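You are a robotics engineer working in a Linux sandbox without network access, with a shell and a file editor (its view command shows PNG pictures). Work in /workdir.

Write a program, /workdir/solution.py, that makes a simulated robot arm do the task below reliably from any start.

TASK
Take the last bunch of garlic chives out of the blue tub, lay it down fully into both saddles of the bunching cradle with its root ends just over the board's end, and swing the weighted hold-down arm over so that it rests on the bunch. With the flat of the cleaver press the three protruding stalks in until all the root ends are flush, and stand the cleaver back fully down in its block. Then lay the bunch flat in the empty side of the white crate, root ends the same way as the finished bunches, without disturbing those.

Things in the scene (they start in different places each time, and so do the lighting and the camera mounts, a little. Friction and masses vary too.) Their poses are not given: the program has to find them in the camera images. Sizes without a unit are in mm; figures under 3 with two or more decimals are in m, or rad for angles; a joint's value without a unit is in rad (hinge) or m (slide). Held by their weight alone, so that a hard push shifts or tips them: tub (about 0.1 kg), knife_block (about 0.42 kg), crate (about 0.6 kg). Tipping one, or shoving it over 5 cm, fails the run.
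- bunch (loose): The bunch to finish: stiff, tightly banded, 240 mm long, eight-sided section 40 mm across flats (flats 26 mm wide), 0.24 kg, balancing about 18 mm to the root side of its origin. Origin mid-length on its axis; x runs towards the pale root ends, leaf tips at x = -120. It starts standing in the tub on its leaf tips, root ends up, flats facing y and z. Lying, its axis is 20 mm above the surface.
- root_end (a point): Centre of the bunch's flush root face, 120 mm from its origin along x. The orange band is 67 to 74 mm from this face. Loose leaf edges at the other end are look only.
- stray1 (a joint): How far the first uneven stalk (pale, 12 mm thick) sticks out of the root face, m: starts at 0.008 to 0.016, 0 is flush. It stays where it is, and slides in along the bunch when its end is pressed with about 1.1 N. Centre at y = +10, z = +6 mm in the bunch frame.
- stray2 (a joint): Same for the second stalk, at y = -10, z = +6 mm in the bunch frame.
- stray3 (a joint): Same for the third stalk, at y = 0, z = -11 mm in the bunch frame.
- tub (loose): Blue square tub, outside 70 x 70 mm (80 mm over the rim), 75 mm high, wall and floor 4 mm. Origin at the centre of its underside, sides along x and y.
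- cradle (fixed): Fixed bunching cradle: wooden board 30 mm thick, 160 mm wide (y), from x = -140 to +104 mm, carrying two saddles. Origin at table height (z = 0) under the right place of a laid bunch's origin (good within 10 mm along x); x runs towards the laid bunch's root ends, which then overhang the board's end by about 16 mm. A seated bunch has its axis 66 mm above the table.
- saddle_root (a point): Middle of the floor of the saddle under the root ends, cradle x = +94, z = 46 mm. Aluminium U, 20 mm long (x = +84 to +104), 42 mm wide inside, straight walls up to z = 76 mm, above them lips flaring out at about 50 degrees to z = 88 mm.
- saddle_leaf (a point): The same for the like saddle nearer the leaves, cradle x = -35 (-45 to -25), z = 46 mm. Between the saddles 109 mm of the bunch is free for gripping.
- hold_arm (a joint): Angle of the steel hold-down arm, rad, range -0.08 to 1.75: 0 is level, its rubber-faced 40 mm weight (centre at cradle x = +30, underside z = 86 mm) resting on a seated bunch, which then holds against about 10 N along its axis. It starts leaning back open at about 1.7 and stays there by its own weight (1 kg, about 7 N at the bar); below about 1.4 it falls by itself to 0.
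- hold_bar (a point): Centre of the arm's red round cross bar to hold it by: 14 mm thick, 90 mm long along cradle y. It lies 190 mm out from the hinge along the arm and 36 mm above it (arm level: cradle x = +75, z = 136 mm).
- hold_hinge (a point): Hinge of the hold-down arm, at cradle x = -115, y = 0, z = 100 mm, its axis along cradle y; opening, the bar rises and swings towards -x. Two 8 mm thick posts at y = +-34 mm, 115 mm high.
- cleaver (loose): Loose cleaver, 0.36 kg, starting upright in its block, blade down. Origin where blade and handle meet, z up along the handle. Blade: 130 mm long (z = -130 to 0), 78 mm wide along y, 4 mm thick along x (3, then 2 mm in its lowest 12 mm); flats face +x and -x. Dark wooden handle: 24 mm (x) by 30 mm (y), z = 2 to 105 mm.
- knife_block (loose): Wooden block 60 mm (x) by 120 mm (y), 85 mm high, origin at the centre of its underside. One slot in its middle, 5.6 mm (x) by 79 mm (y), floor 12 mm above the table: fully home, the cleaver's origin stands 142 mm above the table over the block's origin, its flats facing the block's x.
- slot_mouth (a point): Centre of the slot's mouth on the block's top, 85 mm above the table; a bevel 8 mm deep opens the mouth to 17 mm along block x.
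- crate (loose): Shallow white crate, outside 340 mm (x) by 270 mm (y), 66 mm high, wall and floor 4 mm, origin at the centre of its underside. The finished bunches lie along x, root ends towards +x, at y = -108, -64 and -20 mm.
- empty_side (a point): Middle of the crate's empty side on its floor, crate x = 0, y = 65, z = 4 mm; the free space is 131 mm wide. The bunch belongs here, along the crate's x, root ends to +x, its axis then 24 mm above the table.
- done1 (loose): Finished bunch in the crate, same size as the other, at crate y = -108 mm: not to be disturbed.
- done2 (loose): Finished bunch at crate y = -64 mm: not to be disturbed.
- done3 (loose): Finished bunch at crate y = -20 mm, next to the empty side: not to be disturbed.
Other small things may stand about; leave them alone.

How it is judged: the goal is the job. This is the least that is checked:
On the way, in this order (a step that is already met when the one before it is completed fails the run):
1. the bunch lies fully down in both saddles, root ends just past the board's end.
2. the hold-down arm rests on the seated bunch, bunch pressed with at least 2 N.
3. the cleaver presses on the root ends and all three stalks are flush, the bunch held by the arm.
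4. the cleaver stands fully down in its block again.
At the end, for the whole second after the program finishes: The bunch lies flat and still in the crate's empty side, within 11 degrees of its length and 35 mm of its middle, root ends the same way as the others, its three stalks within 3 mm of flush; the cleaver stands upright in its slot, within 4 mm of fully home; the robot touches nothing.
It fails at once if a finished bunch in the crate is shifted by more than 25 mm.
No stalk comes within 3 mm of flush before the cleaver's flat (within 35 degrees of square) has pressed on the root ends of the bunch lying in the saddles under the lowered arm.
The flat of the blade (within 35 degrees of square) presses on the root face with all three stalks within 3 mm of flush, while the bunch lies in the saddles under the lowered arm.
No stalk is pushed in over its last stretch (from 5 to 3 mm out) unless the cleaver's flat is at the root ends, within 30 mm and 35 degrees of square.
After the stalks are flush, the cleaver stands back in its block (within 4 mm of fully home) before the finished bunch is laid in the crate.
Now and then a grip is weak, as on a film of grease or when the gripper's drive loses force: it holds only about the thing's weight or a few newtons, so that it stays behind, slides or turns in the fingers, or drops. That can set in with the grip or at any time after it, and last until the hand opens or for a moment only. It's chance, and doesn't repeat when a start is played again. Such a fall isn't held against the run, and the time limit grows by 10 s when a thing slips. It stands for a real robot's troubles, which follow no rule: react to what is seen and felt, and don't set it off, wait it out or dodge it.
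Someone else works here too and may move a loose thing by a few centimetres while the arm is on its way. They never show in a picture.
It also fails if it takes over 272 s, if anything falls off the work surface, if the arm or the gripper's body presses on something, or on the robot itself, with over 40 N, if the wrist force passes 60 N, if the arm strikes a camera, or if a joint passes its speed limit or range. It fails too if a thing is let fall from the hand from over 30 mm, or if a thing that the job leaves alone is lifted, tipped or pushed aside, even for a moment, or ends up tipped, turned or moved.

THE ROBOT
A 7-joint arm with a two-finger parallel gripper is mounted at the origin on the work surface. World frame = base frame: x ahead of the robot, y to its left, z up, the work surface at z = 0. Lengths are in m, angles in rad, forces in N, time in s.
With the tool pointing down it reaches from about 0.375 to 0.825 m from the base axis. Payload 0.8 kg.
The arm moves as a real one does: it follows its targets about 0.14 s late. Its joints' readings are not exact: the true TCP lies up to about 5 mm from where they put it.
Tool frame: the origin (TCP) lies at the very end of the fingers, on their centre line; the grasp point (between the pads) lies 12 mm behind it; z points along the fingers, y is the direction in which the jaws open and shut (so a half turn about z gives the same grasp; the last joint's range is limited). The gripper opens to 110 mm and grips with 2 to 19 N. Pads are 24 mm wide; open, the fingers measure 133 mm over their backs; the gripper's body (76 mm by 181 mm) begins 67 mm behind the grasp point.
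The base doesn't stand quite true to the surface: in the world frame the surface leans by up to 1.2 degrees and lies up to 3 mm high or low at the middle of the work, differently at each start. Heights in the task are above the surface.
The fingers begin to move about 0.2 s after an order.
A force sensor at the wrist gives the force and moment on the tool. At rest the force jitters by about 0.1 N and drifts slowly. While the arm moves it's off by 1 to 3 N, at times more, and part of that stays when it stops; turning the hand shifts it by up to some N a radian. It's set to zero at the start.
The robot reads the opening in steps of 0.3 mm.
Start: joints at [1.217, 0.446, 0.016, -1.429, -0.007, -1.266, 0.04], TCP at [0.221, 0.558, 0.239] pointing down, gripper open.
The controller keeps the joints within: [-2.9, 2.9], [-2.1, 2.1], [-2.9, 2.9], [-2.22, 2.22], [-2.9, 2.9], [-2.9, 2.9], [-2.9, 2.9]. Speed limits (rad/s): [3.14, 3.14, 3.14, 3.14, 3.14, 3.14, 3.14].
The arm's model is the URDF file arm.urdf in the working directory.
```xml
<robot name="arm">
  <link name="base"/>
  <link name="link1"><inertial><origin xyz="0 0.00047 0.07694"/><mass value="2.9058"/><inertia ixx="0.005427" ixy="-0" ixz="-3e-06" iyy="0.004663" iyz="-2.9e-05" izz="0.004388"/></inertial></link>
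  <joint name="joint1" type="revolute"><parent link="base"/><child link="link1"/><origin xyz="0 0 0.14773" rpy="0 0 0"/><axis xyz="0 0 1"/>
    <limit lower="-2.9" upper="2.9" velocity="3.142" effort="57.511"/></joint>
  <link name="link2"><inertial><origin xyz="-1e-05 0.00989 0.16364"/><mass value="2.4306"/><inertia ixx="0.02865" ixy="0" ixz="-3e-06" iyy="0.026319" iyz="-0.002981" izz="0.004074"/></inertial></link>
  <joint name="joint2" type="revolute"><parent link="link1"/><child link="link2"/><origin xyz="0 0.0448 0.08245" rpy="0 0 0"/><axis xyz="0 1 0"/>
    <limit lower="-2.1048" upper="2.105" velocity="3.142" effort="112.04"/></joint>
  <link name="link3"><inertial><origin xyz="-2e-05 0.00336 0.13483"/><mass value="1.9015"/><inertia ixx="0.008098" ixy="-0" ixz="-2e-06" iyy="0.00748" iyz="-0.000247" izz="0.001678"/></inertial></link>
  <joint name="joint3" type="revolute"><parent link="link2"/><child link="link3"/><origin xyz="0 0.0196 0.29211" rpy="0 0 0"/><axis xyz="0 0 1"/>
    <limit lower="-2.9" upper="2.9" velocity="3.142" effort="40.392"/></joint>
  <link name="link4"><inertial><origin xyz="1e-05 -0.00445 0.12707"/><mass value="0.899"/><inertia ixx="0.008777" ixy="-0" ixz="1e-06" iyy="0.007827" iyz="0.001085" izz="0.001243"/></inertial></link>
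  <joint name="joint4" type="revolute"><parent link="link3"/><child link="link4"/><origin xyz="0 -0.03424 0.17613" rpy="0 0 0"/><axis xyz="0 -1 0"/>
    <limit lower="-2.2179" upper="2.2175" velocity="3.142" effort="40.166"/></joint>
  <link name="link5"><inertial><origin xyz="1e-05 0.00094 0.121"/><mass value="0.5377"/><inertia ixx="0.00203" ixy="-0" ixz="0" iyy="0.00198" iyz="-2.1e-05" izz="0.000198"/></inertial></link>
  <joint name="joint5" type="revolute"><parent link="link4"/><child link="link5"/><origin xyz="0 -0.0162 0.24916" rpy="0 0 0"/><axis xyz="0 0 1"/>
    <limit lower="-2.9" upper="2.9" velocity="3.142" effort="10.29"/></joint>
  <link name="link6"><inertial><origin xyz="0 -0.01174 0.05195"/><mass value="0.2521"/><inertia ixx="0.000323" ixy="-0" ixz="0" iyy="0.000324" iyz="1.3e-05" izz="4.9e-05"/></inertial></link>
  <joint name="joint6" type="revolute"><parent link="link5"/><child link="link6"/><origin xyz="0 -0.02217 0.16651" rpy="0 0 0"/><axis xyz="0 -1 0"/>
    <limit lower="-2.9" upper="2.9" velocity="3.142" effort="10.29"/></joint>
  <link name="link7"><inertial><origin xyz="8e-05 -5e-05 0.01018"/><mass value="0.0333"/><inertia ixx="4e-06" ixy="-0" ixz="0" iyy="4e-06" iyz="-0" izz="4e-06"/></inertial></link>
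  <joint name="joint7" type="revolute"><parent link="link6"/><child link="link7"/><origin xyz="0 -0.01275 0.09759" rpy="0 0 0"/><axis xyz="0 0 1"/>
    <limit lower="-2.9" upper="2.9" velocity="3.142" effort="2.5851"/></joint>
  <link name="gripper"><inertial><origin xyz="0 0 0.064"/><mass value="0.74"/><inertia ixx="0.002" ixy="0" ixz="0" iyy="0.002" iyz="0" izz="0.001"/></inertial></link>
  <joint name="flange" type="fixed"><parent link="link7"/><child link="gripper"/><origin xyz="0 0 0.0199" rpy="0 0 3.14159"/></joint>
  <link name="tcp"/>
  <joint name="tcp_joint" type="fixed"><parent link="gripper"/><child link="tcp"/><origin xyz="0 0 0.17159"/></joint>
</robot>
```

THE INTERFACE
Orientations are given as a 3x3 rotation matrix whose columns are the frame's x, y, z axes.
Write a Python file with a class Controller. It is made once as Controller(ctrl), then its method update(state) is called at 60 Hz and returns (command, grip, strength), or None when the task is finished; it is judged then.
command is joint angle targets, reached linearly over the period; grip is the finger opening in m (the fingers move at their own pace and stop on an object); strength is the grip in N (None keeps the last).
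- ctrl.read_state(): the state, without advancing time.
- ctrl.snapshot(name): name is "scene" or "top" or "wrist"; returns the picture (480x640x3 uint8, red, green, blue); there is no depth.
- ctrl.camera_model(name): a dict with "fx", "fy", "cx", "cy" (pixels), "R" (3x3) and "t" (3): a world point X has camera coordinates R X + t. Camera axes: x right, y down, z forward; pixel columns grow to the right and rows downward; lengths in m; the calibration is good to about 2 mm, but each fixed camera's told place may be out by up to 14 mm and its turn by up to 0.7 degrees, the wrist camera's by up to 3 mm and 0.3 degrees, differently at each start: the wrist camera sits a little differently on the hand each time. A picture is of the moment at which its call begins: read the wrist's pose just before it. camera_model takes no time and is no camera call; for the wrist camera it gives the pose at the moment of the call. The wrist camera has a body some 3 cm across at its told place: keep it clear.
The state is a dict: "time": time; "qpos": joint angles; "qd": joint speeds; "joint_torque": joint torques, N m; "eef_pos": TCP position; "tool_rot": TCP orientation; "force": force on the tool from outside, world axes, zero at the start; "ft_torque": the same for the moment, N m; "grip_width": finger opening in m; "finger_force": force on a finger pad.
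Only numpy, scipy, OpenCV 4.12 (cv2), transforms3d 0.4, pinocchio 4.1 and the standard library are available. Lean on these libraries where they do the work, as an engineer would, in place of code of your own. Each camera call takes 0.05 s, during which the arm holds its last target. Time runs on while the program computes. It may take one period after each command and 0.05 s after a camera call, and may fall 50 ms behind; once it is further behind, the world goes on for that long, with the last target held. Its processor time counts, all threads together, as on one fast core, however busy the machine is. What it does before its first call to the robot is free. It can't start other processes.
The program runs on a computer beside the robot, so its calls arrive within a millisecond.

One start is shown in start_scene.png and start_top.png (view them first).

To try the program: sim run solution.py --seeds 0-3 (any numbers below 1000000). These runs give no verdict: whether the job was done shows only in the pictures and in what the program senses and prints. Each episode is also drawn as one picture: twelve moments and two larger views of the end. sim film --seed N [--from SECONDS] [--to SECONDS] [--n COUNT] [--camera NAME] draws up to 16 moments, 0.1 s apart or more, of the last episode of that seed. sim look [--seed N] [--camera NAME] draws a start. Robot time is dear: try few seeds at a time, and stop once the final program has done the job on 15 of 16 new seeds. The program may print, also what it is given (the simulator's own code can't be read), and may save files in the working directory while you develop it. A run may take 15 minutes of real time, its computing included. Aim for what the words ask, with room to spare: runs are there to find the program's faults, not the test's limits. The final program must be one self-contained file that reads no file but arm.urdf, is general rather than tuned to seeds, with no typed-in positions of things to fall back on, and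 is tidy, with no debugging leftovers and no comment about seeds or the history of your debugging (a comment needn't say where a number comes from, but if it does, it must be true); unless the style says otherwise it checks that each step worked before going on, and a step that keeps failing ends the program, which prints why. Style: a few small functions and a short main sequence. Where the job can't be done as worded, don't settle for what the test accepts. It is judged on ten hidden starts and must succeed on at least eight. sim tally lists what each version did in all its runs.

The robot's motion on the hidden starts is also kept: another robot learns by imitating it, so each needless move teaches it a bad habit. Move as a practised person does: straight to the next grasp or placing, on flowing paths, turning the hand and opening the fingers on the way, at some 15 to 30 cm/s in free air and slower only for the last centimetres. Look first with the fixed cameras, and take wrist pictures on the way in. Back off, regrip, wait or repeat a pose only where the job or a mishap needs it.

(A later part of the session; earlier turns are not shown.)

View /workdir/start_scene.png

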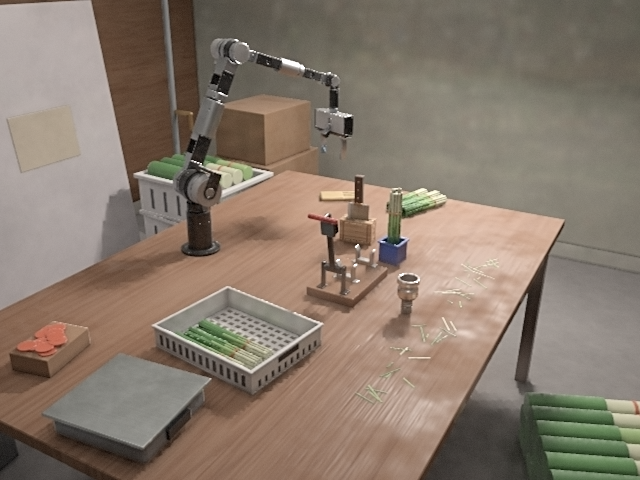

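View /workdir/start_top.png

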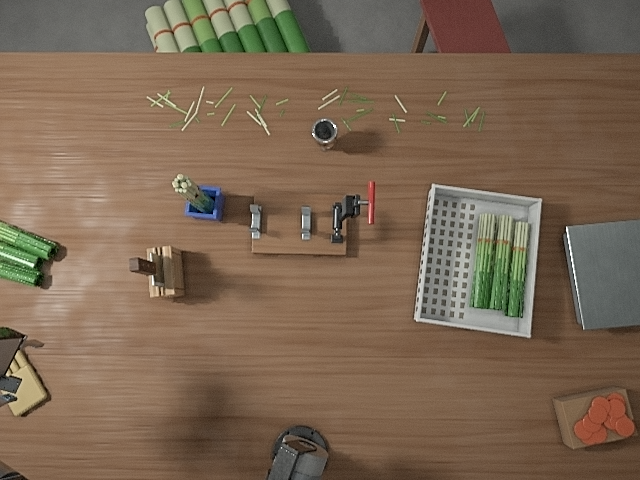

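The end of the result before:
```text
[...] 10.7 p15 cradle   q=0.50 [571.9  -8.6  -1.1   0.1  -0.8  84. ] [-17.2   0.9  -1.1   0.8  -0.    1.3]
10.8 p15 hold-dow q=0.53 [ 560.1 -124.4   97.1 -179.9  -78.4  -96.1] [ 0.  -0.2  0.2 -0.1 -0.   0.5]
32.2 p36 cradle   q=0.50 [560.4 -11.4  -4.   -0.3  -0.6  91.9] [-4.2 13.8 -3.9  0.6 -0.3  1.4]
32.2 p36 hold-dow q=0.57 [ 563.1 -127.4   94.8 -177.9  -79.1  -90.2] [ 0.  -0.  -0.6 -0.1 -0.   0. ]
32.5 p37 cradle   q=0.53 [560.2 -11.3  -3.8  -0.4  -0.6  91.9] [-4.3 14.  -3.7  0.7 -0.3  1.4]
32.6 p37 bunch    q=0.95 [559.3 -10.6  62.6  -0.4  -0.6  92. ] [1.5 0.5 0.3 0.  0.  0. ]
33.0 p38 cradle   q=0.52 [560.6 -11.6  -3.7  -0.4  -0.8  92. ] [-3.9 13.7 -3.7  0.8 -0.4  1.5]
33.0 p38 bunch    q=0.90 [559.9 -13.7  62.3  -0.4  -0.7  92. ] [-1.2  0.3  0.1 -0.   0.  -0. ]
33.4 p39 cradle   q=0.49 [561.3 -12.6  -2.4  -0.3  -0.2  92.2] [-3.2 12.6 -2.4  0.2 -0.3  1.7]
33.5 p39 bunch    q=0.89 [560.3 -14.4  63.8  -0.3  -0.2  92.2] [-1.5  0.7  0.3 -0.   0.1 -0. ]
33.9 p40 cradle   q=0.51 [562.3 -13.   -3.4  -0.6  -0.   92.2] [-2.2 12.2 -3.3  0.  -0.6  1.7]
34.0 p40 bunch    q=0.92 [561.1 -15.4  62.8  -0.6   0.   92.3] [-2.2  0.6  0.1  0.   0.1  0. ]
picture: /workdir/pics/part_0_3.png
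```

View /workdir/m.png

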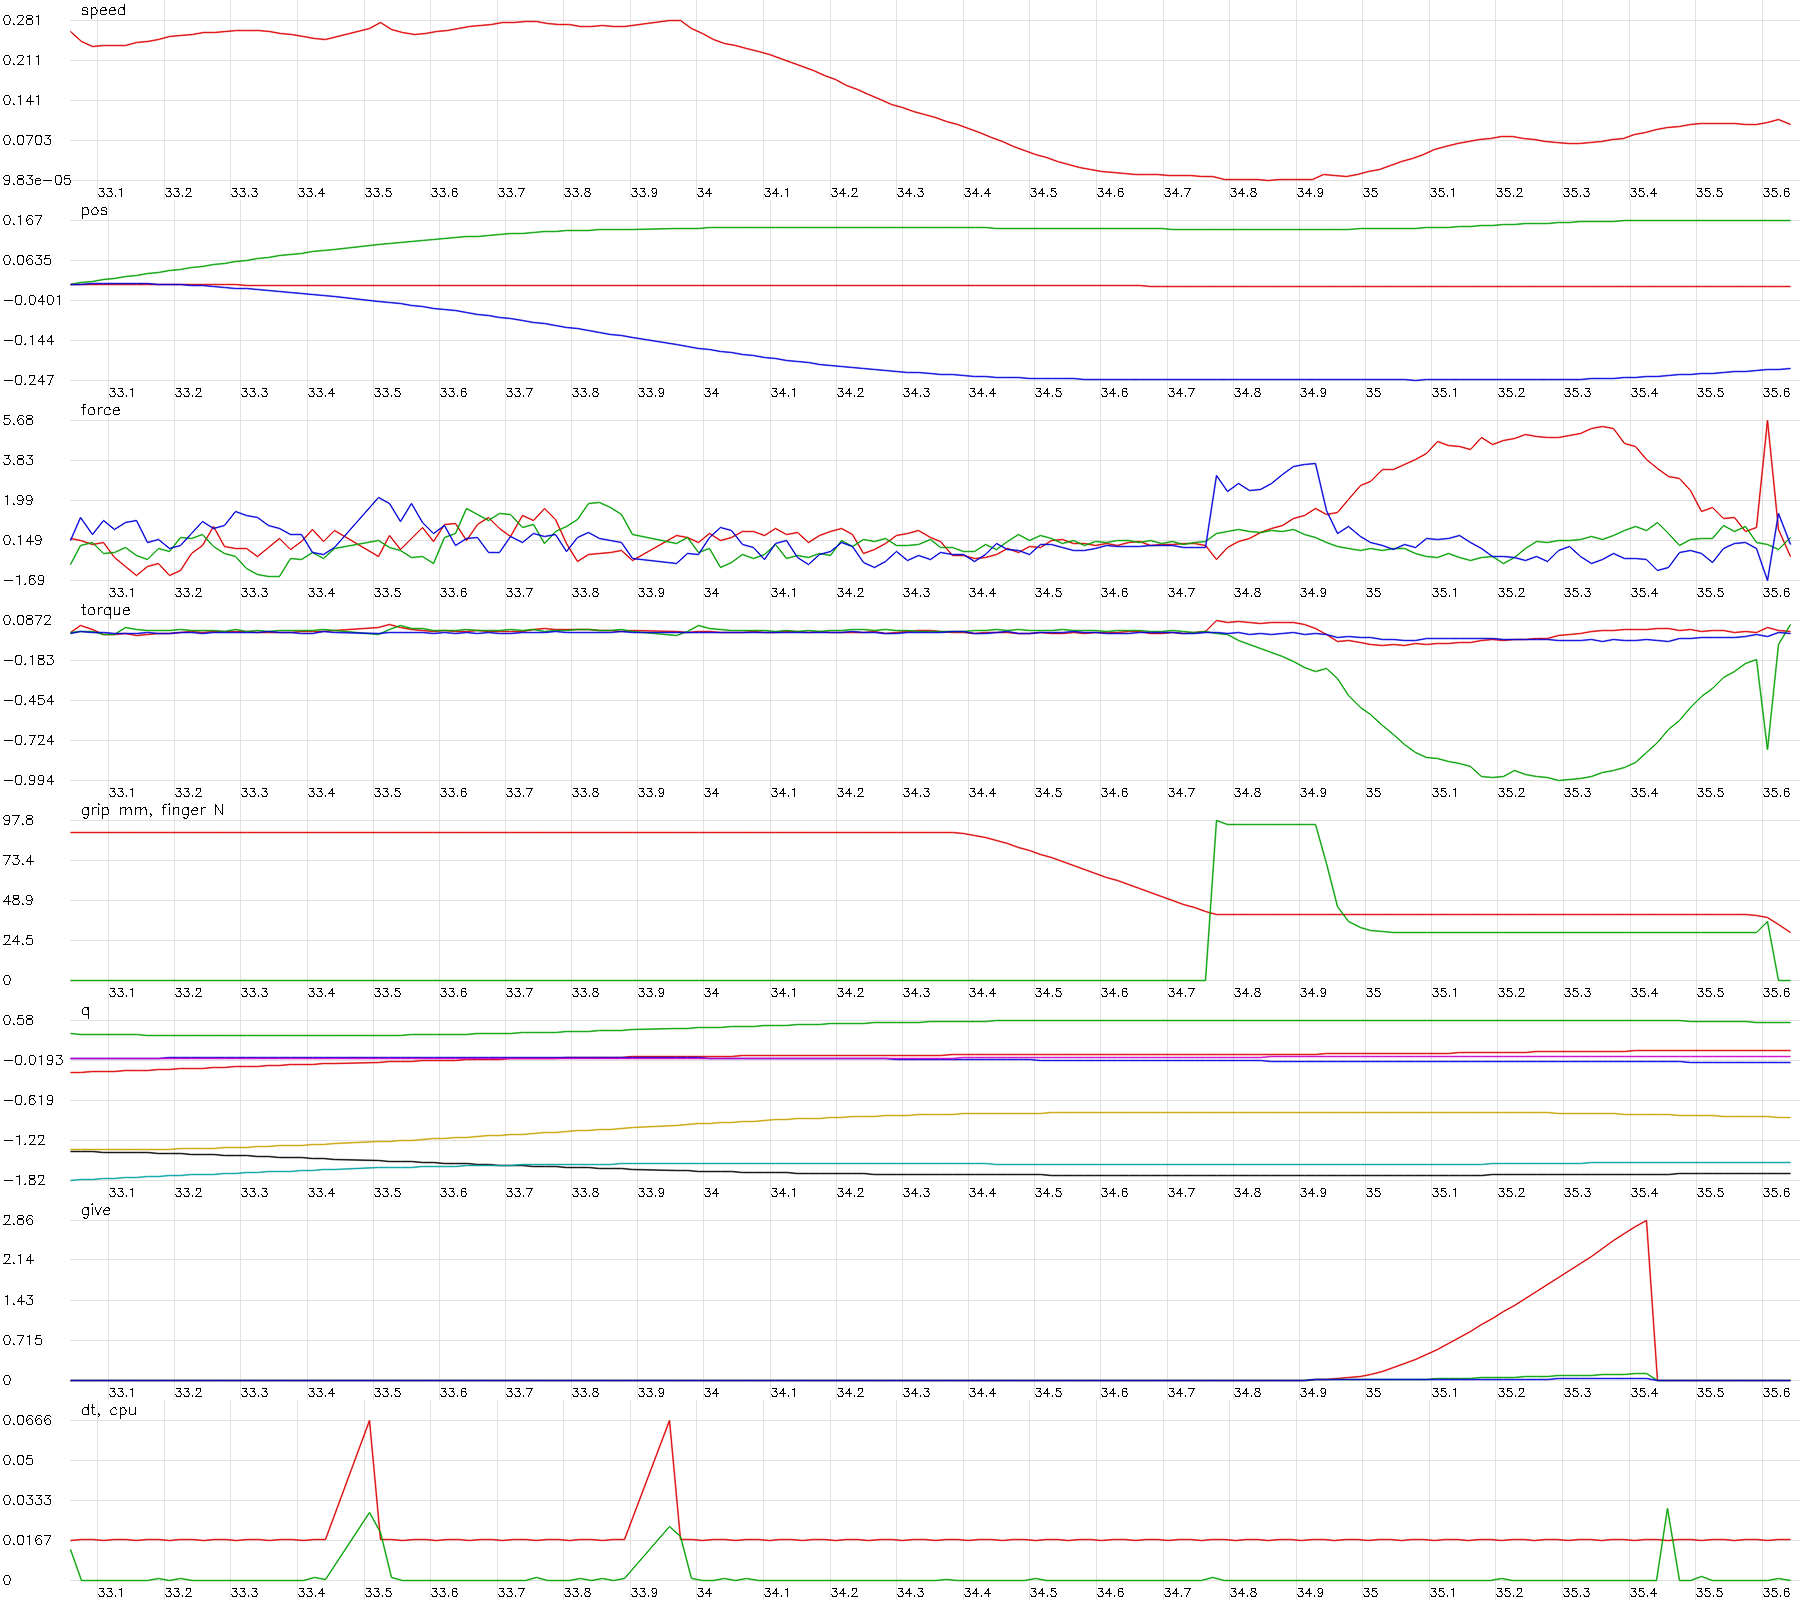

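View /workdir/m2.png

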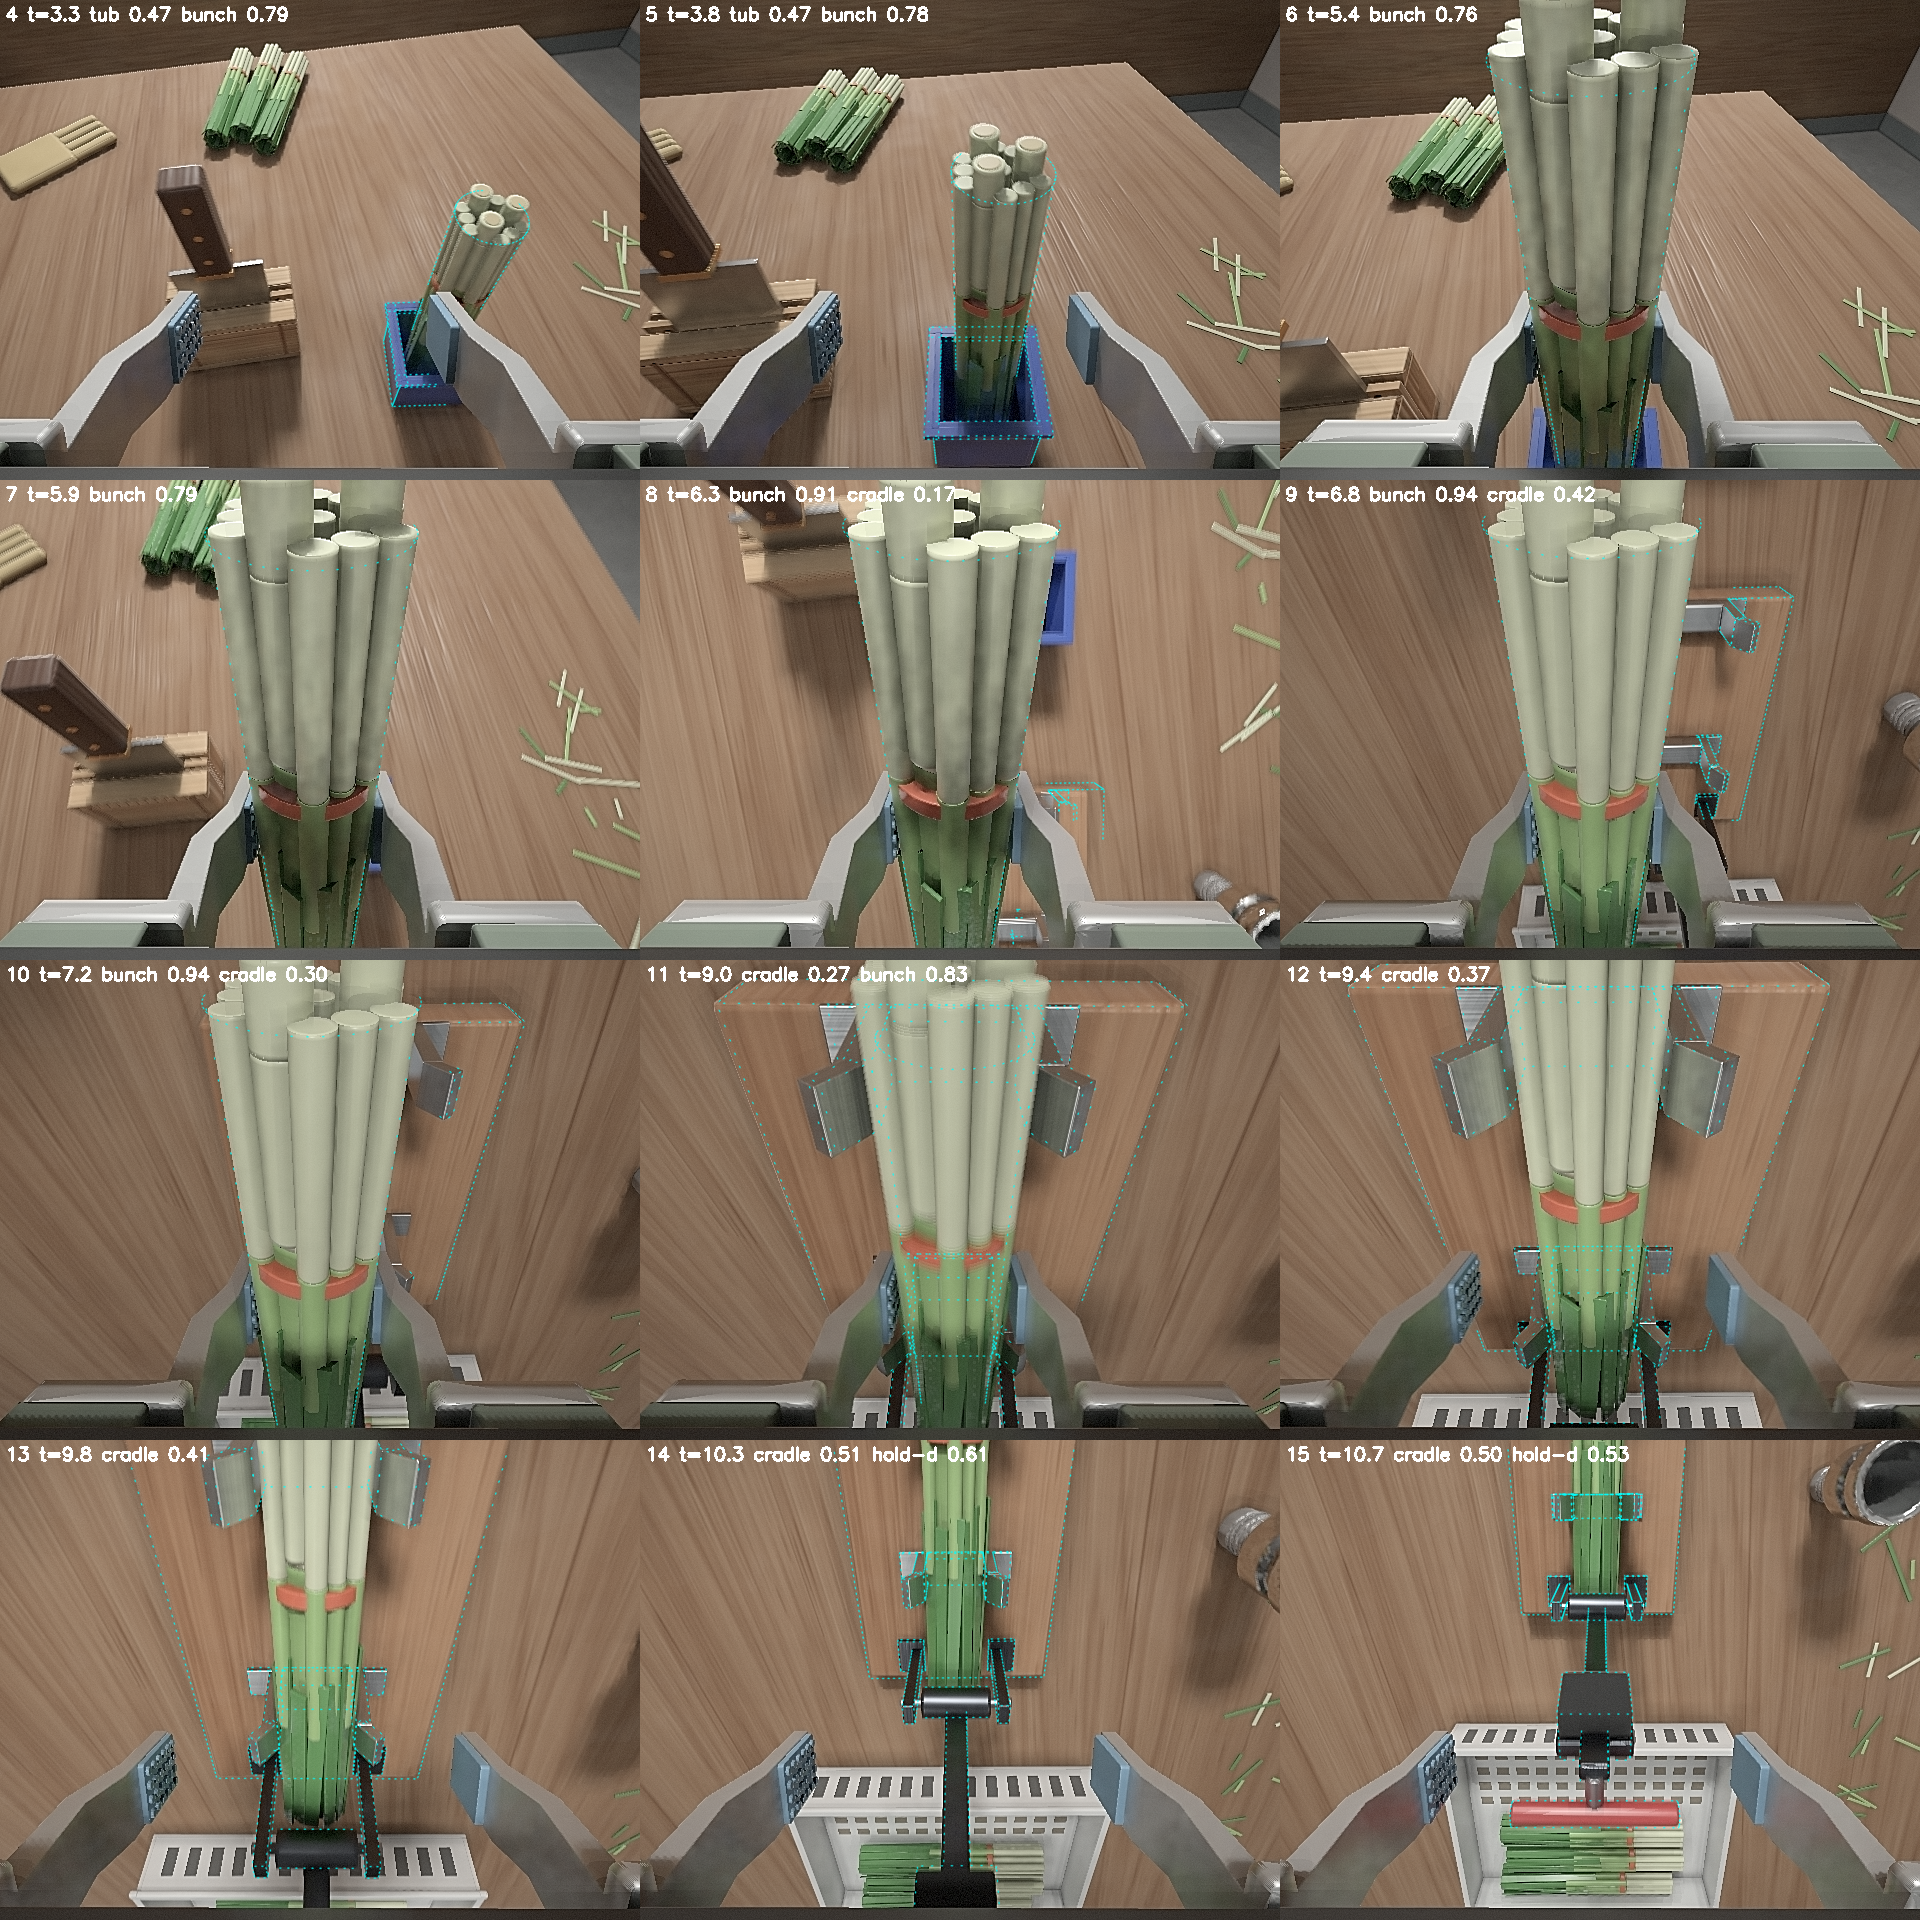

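```bash
cd /workdir; python3 dev/an.py 2 plot 7 9.5; cp m.png m2.png; python3 dev/an.py 2 plot 16 37
```

View /workdir/m2.png

View /workdir/m.png

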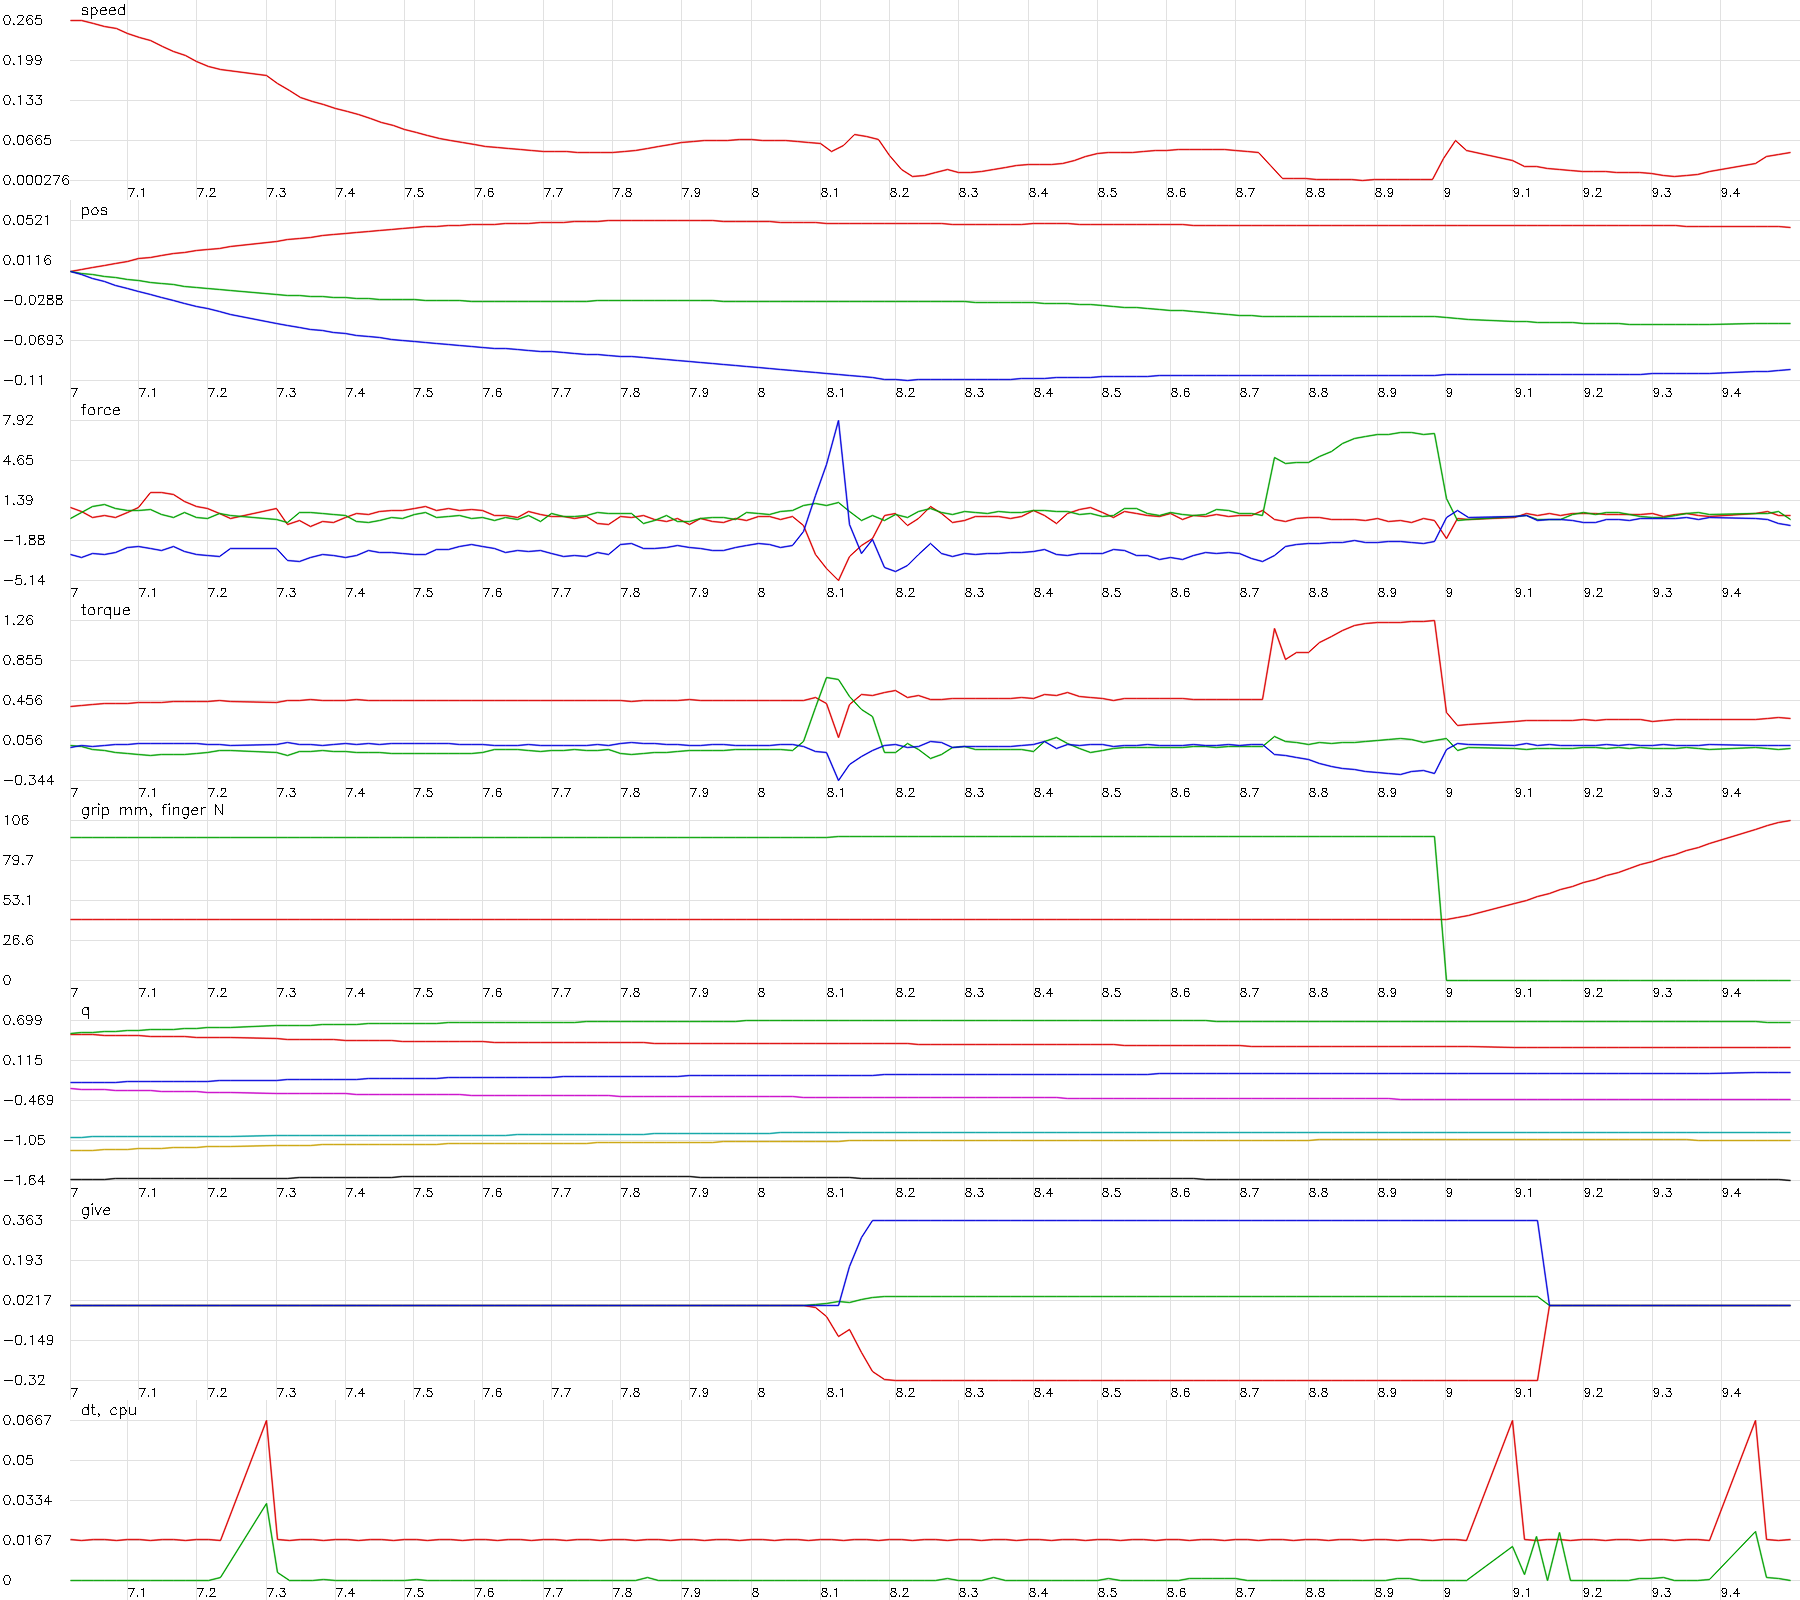

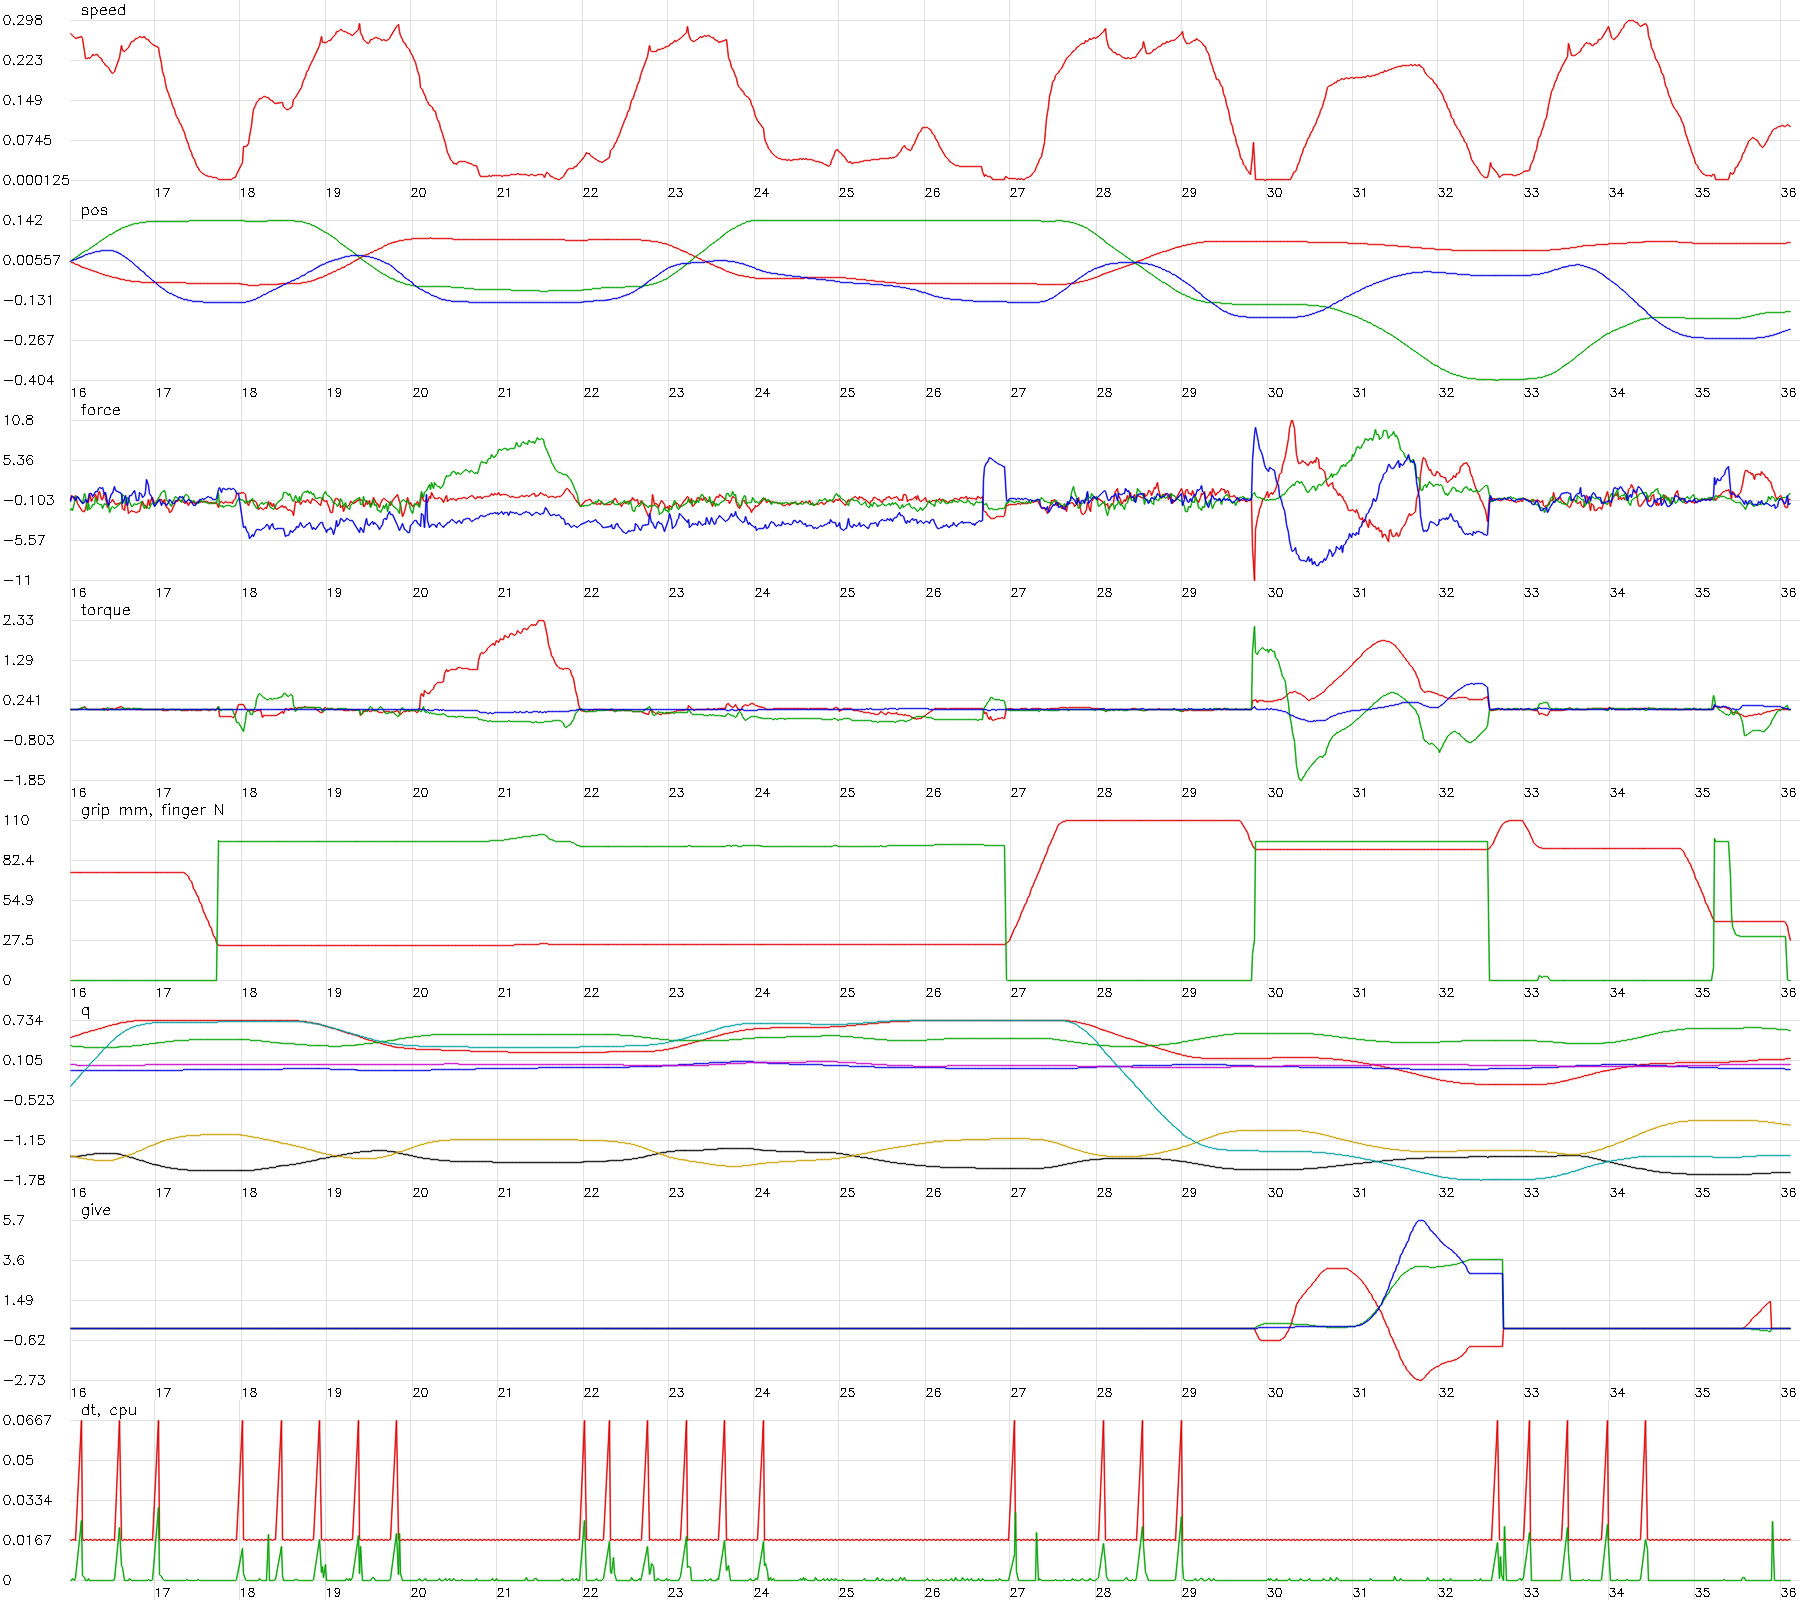

